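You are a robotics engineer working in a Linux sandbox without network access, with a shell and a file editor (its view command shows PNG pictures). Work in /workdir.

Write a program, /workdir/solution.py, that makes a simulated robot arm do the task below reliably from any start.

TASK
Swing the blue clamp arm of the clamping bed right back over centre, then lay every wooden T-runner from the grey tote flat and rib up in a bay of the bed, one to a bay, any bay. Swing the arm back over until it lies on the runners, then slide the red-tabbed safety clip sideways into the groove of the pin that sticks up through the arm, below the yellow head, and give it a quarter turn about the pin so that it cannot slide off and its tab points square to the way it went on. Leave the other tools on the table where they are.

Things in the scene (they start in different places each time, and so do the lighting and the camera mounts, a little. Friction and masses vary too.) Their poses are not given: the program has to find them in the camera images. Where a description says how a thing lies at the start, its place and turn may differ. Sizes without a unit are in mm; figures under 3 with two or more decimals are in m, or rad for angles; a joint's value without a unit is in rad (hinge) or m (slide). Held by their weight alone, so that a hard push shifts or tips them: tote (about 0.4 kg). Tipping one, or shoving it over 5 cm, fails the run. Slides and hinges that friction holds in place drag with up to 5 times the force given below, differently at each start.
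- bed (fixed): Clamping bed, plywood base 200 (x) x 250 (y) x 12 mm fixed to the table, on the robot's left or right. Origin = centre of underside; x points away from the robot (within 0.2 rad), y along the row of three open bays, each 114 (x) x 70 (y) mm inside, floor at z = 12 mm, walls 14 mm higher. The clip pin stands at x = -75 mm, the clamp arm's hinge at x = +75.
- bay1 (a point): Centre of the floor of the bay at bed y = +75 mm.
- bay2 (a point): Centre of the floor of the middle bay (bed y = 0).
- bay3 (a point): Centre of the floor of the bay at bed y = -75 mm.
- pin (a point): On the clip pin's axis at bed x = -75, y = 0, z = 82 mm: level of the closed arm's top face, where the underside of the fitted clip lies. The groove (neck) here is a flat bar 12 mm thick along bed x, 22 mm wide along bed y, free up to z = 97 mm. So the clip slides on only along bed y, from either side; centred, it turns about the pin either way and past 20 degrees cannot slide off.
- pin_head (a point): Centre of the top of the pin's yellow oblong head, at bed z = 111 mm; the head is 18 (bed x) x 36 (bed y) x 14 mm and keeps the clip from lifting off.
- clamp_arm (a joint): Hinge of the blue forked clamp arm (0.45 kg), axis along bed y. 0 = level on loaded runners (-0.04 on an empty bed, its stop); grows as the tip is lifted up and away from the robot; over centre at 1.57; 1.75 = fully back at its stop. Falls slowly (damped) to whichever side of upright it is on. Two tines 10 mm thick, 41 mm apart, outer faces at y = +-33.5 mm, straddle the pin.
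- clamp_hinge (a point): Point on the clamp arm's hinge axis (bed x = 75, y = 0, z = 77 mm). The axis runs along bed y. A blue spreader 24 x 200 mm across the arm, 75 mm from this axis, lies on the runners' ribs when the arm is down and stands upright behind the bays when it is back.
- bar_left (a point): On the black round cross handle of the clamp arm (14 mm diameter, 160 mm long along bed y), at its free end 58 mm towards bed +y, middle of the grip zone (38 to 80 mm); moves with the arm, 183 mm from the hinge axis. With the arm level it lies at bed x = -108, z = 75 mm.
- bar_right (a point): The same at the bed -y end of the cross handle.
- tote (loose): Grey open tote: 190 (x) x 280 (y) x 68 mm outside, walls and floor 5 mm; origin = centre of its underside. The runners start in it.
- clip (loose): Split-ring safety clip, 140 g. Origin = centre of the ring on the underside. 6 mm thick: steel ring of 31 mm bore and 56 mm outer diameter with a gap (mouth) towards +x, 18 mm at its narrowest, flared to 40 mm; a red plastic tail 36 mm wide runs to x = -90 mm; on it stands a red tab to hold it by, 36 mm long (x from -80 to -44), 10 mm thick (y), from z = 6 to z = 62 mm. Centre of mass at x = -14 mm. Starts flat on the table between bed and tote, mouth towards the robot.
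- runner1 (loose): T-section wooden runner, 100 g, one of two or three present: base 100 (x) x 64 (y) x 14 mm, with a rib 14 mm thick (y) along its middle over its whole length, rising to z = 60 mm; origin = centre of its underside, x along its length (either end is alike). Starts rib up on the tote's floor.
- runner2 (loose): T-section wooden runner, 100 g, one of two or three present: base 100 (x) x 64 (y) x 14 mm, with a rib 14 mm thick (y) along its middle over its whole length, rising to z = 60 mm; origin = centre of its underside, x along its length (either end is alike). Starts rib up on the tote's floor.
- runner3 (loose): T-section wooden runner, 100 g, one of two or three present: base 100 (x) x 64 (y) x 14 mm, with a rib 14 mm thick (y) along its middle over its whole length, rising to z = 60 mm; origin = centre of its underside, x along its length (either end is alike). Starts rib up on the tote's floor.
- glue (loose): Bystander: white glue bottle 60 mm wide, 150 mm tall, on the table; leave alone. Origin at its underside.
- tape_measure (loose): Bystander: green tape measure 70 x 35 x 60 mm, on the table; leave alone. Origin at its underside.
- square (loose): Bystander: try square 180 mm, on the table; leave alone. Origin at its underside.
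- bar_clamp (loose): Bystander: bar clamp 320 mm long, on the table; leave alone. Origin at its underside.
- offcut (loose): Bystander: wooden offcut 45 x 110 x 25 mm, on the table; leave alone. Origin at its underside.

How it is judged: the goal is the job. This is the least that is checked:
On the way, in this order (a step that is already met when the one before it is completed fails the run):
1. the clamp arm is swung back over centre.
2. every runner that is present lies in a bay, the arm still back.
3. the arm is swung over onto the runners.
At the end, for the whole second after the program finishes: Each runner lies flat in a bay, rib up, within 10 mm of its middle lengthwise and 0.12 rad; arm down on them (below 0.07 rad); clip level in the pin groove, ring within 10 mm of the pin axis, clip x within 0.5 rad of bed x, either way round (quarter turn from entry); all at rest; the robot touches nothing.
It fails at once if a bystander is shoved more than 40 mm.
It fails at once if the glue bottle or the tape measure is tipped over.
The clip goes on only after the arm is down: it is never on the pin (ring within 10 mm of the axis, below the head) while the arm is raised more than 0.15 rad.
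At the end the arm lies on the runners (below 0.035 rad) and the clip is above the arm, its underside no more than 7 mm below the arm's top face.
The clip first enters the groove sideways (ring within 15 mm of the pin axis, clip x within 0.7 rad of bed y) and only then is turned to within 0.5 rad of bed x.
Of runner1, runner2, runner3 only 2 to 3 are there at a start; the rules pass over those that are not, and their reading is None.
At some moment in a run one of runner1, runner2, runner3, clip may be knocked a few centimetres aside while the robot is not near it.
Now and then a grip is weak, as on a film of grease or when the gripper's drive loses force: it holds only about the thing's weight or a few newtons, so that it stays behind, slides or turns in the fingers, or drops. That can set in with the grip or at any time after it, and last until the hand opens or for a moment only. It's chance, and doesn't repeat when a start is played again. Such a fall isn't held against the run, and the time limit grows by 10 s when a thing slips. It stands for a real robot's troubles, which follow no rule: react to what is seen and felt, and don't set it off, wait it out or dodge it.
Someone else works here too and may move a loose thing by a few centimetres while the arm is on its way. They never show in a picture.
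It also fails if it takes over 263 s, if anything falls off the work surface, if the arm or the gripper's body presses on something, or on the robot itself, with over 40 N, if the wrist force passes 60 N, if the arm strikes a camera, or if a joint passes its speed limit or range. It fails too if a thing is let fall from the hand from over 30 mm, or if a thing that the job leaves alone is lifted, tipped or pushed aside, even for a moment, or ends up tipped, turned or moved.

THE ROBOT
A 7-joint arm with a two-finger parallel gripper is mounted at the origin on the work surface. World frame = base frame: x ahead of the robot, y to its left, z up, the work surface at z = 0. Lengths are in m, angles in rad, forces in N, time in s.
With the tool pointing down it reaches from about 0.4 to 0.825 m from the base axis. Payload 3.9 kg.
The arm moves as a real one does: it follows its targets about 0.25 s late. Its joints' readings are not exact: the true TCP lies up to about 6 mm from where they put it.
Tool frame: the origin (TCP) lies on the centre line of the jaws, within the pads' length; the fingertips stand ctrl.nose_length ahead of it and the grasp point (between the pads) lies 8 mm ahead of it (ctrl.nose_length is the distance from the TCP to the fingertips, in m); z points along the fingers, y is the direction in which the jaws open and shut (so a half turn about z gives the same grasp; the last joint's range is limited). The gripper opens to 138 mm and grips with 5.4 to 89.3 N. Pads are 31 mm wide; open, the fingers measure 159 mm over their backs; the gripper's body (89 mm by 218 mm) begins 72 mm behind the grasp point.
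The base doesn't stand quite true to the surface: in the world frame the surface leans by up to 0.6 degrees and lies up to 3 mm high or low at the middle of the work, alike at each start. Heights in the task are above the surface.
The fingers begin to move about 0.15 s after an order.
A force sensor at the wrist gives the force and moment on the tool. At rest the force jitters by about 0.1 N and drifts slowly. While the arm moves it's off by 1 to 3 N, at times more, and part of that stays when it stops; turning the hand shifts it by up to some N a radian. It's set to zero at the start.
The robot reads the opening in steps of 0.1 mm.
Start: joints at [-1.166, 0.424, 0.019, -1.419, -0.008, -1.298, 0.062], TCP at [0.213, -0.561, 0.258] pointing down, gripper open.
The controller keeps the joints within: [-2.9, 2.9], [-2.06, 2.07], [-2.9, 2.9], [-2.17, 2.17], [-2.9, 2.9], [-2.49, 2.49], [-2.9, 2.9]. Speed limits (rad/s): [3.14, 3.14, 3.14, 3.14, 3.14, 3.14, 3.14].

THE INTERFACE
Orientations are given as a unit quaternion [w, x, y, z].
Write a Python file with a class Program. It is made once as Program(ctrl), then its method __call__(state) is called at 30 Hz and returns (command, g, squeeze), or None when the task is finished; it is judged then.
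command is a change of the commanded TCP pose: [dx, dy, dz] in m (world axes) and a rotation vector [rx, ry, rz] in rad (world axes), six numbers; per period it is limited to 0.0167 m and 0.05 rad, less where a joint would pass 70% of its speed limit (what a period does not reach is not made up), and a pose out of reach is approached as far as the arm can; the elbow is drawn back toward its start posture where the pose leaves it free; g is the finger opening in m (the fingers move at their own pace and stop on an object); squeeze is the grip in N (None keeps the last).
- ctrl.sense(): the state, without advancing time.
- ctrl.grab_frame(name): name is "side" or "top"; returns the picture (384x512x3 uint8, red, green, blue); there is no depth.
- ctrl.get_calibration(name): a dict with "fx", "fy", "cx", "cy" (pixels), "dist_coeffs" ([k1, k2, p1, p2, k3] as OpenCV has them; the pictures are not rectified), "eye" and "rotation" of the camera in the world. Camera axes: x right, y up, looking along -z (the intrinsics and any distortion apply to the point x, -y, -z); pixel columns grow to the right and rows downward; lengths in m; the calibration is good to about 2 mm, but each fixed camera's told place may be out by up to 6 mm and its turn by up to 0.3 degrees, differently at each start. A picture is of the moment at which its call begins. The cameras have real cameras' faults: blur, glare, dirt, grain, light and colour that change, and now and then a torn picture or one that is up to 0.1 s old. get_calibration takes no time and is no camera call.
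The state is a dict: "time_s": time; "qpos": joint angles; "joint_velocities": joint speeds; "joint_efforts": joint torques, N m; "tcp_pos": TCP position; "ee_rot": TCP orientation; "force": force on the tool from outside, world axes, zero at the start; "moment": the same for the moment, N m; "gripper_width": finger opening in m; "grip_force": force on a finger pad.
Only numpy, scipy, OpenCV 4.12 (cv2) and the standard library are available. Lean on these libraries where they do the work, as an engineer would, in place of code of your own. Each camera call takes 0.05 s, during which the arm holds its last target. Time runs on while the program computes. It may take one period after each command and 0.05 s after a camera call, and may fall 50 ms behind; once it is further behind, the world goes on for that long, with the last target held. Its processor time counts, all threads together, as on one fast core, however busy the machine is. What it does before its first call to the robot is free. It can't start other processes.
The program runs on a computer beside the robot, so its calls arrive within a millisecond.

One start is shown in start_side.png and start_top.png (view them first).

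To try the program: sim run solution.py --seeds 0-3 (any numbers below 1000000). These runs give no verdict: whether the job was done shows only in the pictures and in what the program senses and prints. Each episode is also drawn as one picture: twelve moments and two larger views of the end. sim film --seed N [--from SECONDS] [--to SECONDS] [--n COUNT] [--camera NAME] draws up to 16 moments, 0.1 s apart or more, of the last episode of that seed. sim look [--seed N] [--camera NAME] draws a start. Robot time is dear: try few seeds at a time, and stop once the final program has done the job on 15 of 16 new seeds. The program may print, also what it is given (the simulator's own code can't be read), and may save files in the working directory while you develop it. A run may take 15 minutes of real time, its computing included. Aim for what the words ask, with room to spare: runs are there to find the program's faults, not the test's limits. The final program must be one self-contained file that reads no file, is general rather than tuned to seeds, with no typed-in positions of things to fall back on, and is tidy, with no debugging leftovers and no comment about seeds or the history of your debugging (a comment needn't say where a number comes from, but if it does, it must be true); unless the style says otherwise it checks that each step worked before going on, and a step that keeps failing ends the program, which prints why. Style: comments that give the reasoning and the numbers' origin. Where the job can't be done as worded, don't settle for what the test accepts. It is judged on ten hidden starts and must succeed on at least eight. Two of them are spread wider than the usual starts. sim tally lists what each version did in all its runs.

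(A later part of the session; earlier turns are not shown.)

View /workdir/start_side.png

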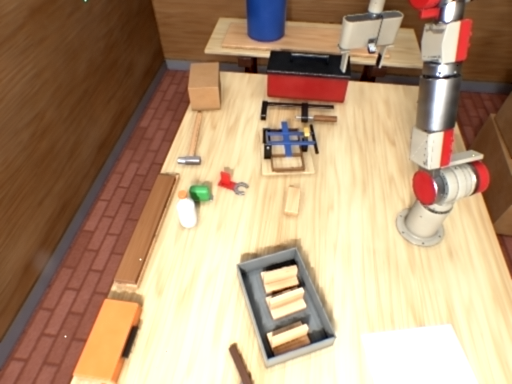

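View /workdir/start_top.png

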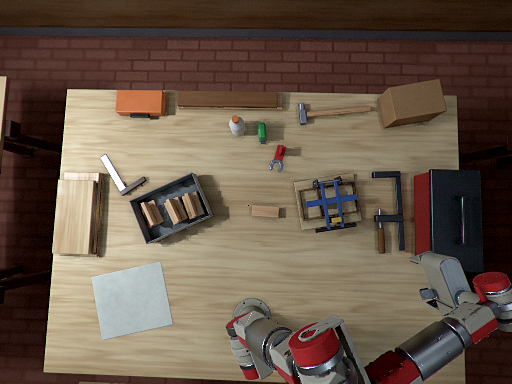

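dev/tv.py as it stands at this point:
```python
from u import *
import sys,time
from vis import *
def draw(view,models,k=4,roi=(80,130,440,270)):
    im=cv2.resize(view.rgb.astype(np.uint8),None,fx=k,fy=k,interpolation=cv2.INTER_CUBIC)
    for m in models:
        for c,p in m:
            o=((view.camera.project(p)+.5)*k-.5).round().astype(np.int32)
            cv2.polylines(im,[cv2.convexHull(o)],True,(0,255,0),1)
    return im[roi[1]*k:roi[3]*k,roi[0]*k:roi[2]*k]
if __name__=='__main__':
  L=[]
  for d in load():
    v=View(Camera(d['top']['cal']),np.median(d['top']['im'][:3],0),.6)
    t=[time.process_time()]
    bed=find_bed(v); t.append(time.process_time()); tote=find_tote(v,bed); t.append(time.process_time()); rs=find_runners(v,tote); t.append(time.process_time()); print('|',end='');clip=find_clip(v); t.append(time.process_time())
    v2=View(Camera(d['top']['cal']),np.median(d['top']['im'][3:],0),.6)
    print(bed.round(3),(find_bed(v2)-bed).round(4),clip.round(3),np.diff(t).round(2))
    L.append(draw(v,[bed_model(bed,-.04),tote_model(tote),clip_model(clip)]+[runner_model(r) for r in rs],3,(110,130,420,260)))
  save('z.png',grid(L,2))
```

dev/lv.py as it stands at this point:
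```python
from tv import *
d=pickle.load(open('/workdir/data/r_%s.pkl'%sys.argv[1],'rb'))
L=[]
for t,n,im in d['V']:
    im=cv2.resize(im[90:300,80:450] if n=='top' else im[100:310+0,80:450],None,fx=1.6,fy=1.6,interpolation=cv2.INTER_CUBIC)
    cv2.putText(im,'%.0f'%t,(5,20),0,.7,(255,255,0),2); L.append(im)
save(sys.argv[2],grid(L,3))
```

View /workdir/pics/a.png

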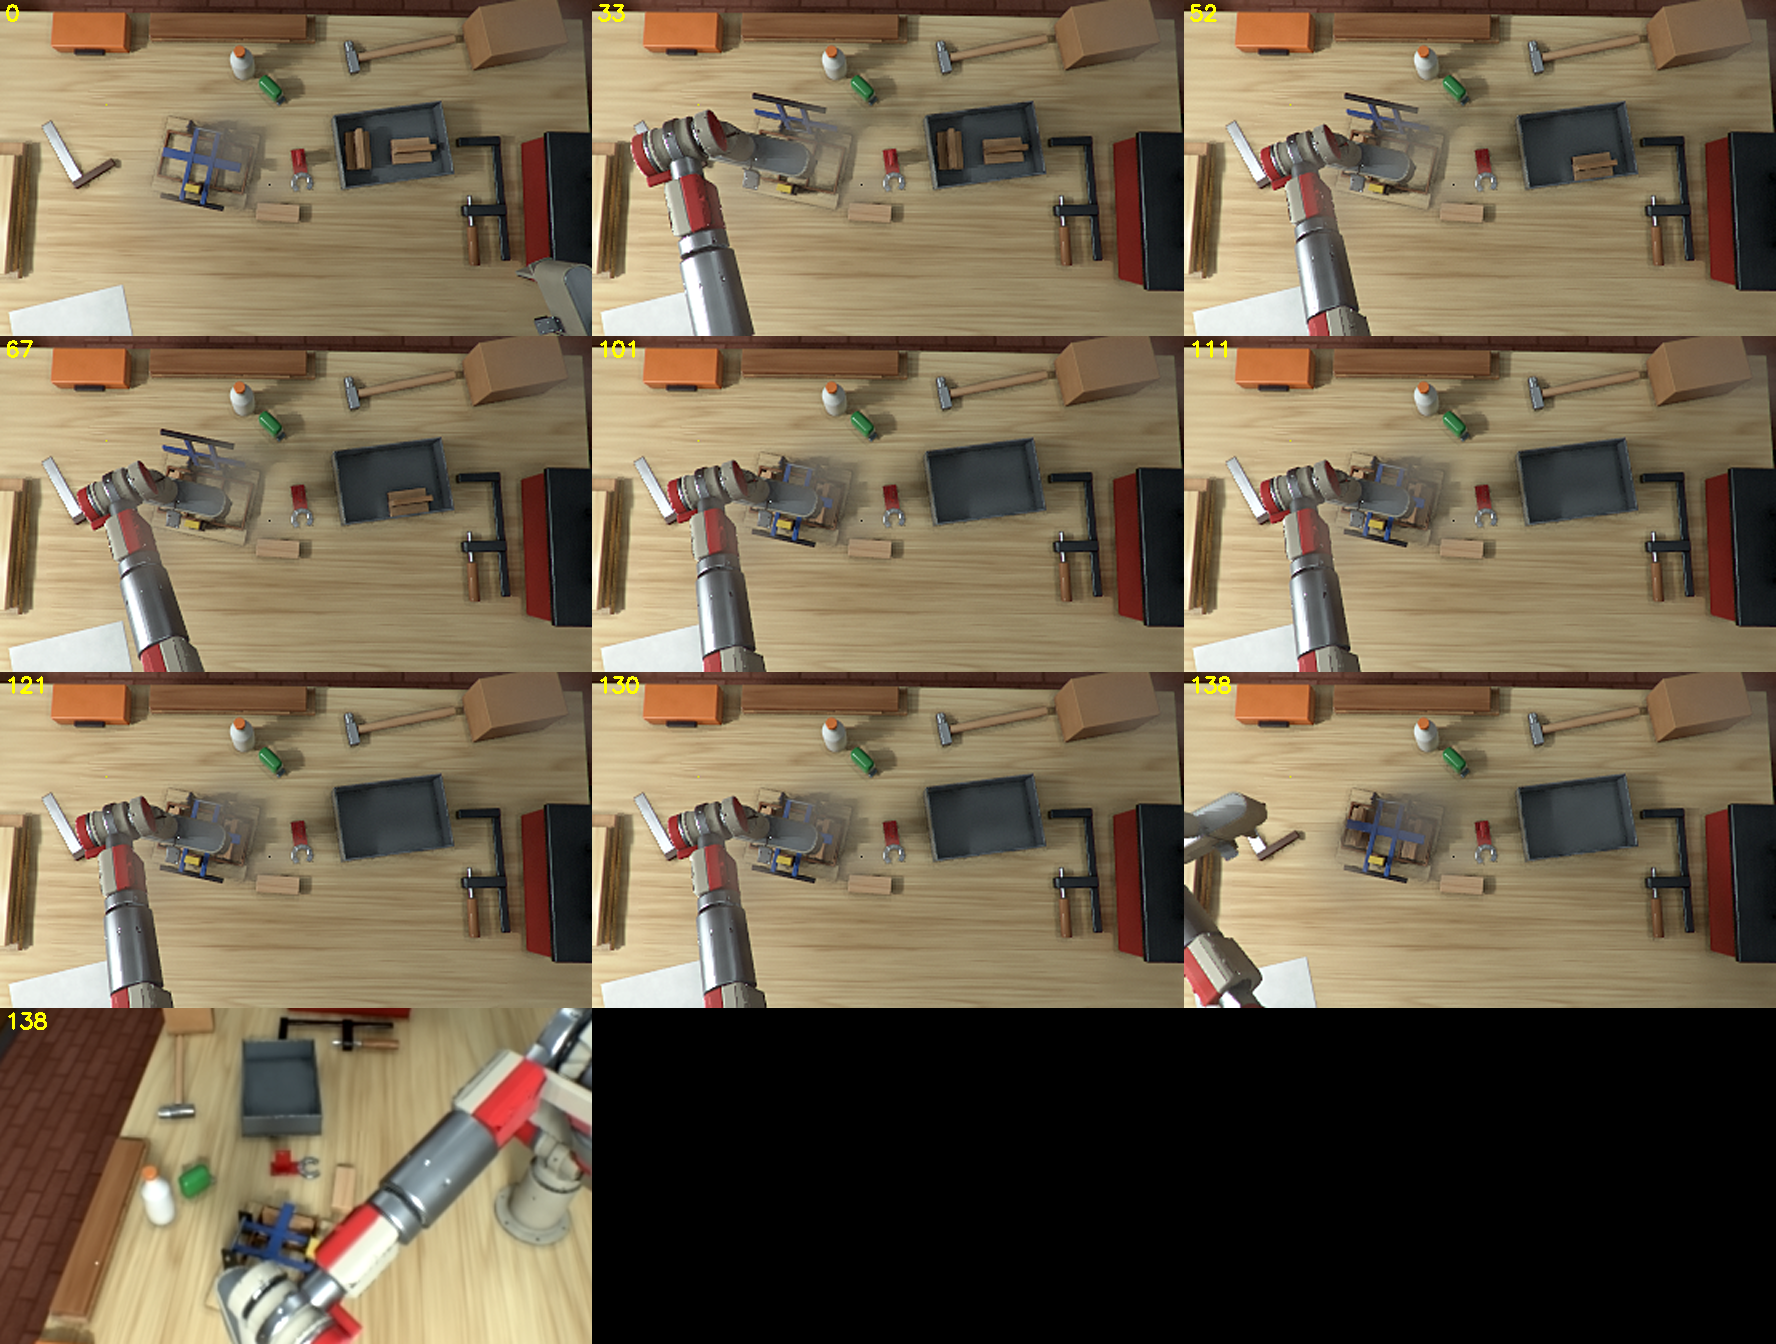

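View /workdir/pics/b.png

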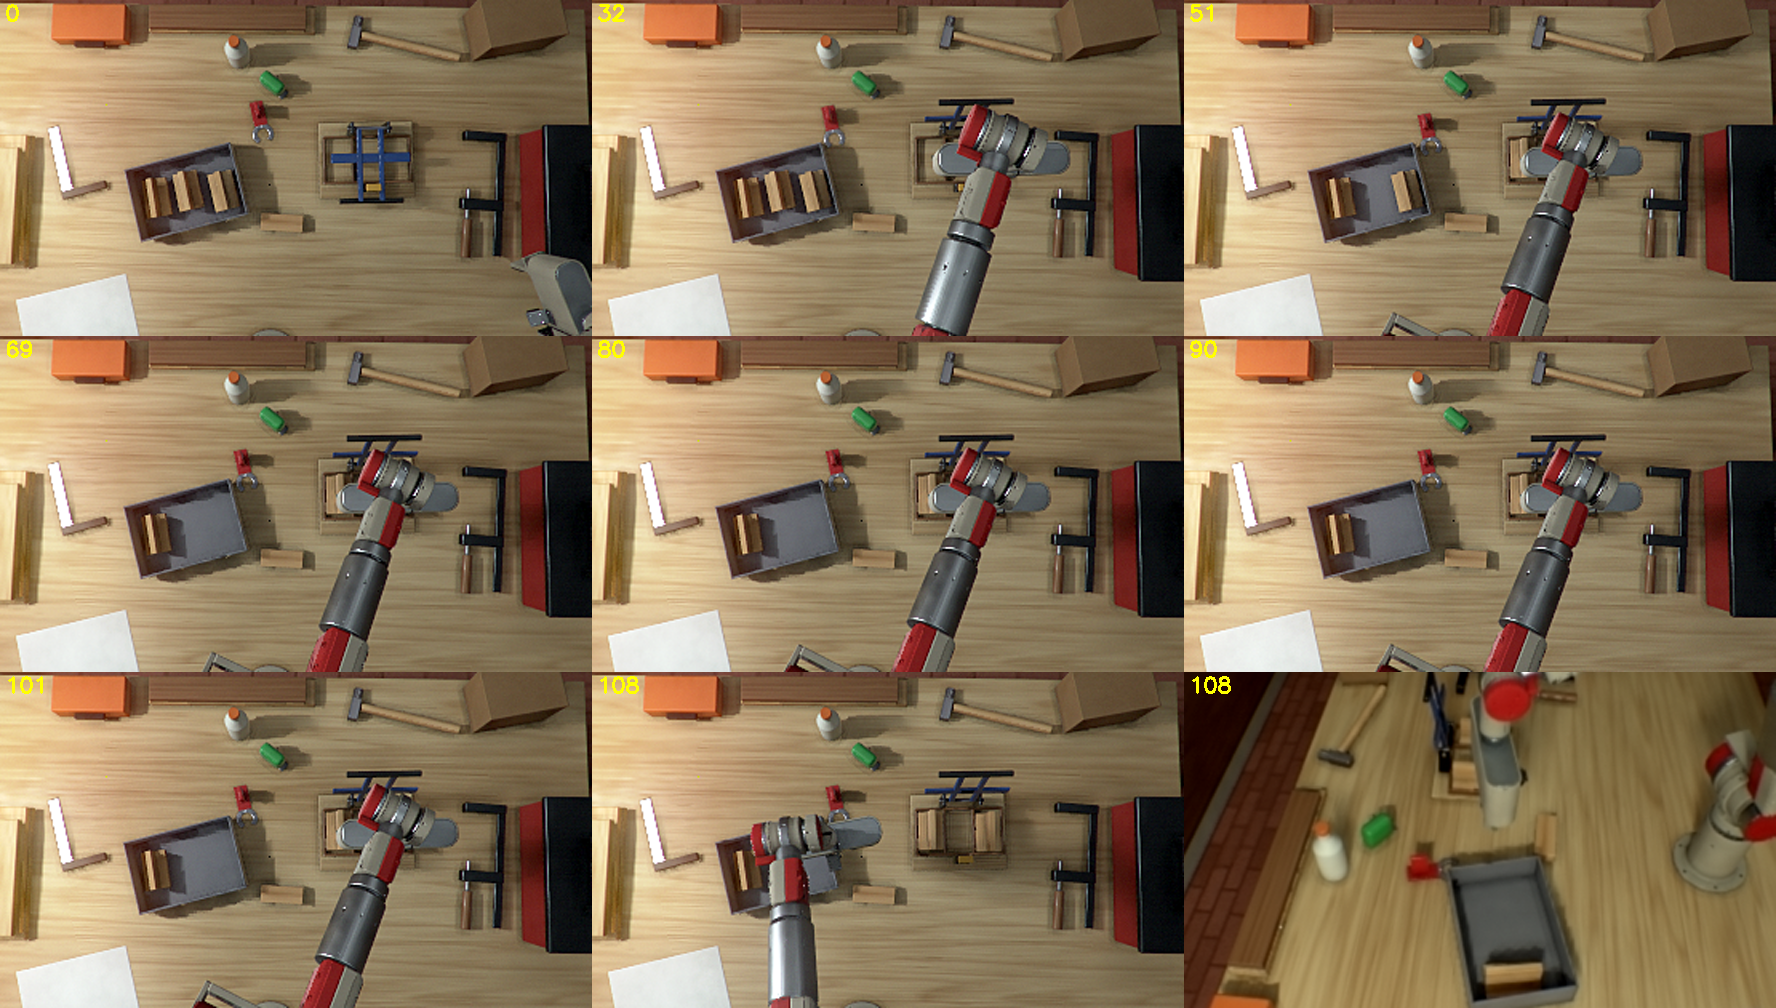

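```bash
cd /workdir/dev; cat > t2.py <<'E'
from tv import *
for tag,ts in (('42730_4912',(34.1,32.2)),('39848_4533',(60.4,51.5))):
    d=pickle.load(open('/workdir/data/r_%s.pkl'%tag,'rb'))
    c=find_clip(View(Camera(d['cal']['top']),d['V'][0][2],.6))
    for t in ts:
      for dt in (-.5,0,.5):
        st=min(d['L'],key=lambda l:abs(l[0]['time_s']-t-dt))[0]; print(t,dt,c.round(3),st['tcp_pos'].round(3),np.linalg.norm(st['tcp_pos']-c[:3]).round(3))
d=pickle.load(open('/workdir/data/r_42730_4912.pkl','rb'))
v=View(Camera(d['cal']['top']),d['V'][3][2],.6)
print(find_runners(v,d['tote']),d['tote'])
L=[]
D=load()
for vv in [v]+[View(Camera(D[i]['top']['cal']),np.median(D[i]['top']['im'][:3],0),.6) for i in (5,9,11,4)]:
    tote=find_tote(vv,find_bed(vv)) if vv is not v else d['tote']
    xs,ys=(np.arange(c-.18,c+.18,.001) for c in tote[:2])
    rgb=vv.plan(vv.rgb,xs,ys,.02); r,g,b=cv2.split(rgb)
    for f in (rgb,128+600*vv.plan(vv.warmth,xs,ys,.02),128+3*(g-b),128+800*(g-b)/(r+g+b+120),128+2*(r-b)):
        L.append(np.clip(f if f.ndim==3 else np.dstack([f]*3),0,255))
save('z.png',grid([l[:360,:360] for l in L],5))
E
python3 t2.py
```

View /workdir/pics/z.png

```text
34.1 -0.5 [ 0.588  0.026  0.    -2.896] [ 0.488 -0.227  0.287] 0.396
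34.1 0 [ 0.588  0.026  0.    -2.896] [ 0.501 -0.09   0.239] 0.28
34.1 0.5 [ 0.588  0.026  0.    -2.896] [0.493 0.014 0.21 ] 0.231
32.2 -0.5 [ 0.588  0.026  0.    -2.896] [ 0.492 -0.248  0.302] 0.42
32.2 0 [ 0.588  0.026  0.    -2.896] [ 0.489 -0.247  0.302] 0.418
32.2 0.5 [ 0.588  0.026  0.    -2.896] [ 0.489 -0.247  0.3  ] 0.417
60.4 -0.5 [ 0.508  0.101  0.    -3.048] [ 0.491 -0.094  0.175] 0.262
60.4 0 [ 0.508  0.101  0.    -3.048] [0.451 0.036 0.178] 0.198
60.4 0.5 [ 0.508  0.101  0.    -3.048] [0.426 0.143 0.178] 0.2
51.5 -0.5 [ 0.508  0.101  0.    -3.048] [0.428 0.104 0.21 ] 0.225
51.5 0 [ 0.508  0.101  0.    -3.048] [ 0.462 -0.02   0.21 ] 0.247
51.5 0.5 [ 0.508  0.101  0.    -3.048] [ 0.489 -0.117  0.2  ] 0.297
[array([0.43005489, 0.03987111, 0.005     , 0.29562355]), array([0.51220137, 0.06471717, 0.005     , 0.50943163])] [0.44680407 0.14864861 0.         0.26426536]
```

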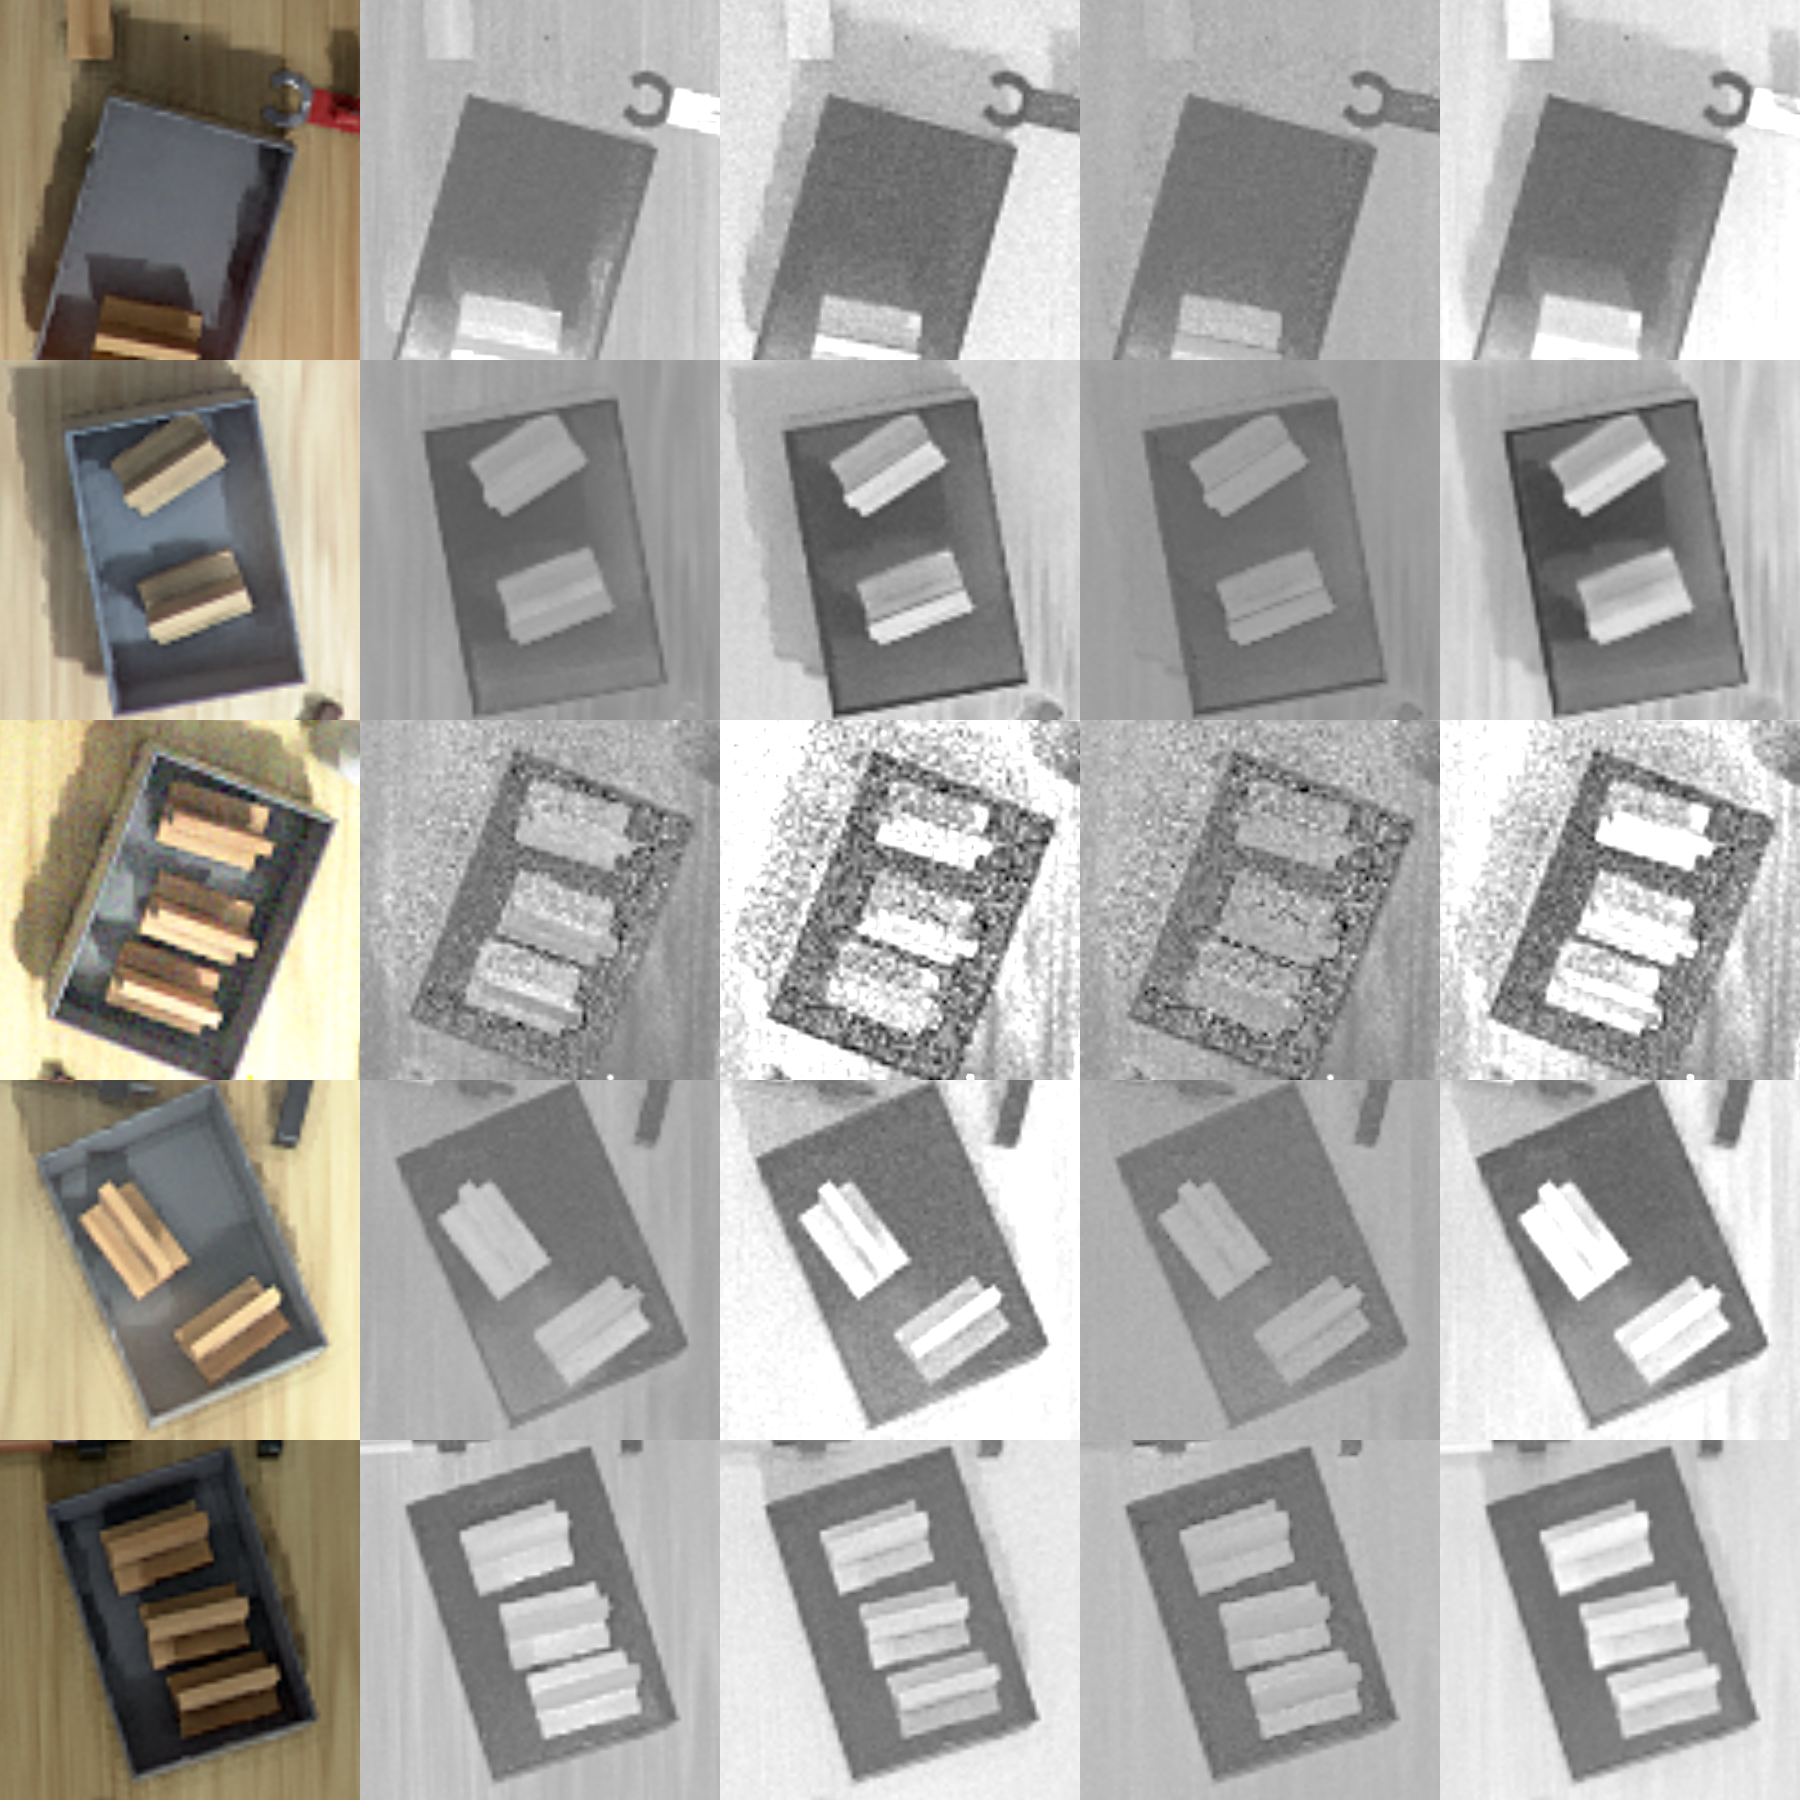

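```bash
cd /workdir/dev; python3 lv.py 40066_1666 a.png; cd ..; sim film --seed 1 --from 50.6 --to 53 --n 8 --camera side
```

View /workdir/pics/a.png

View /workdir/pics/film_22_2.png

```text
picture: /workdir/pics/part_0_1.png
```

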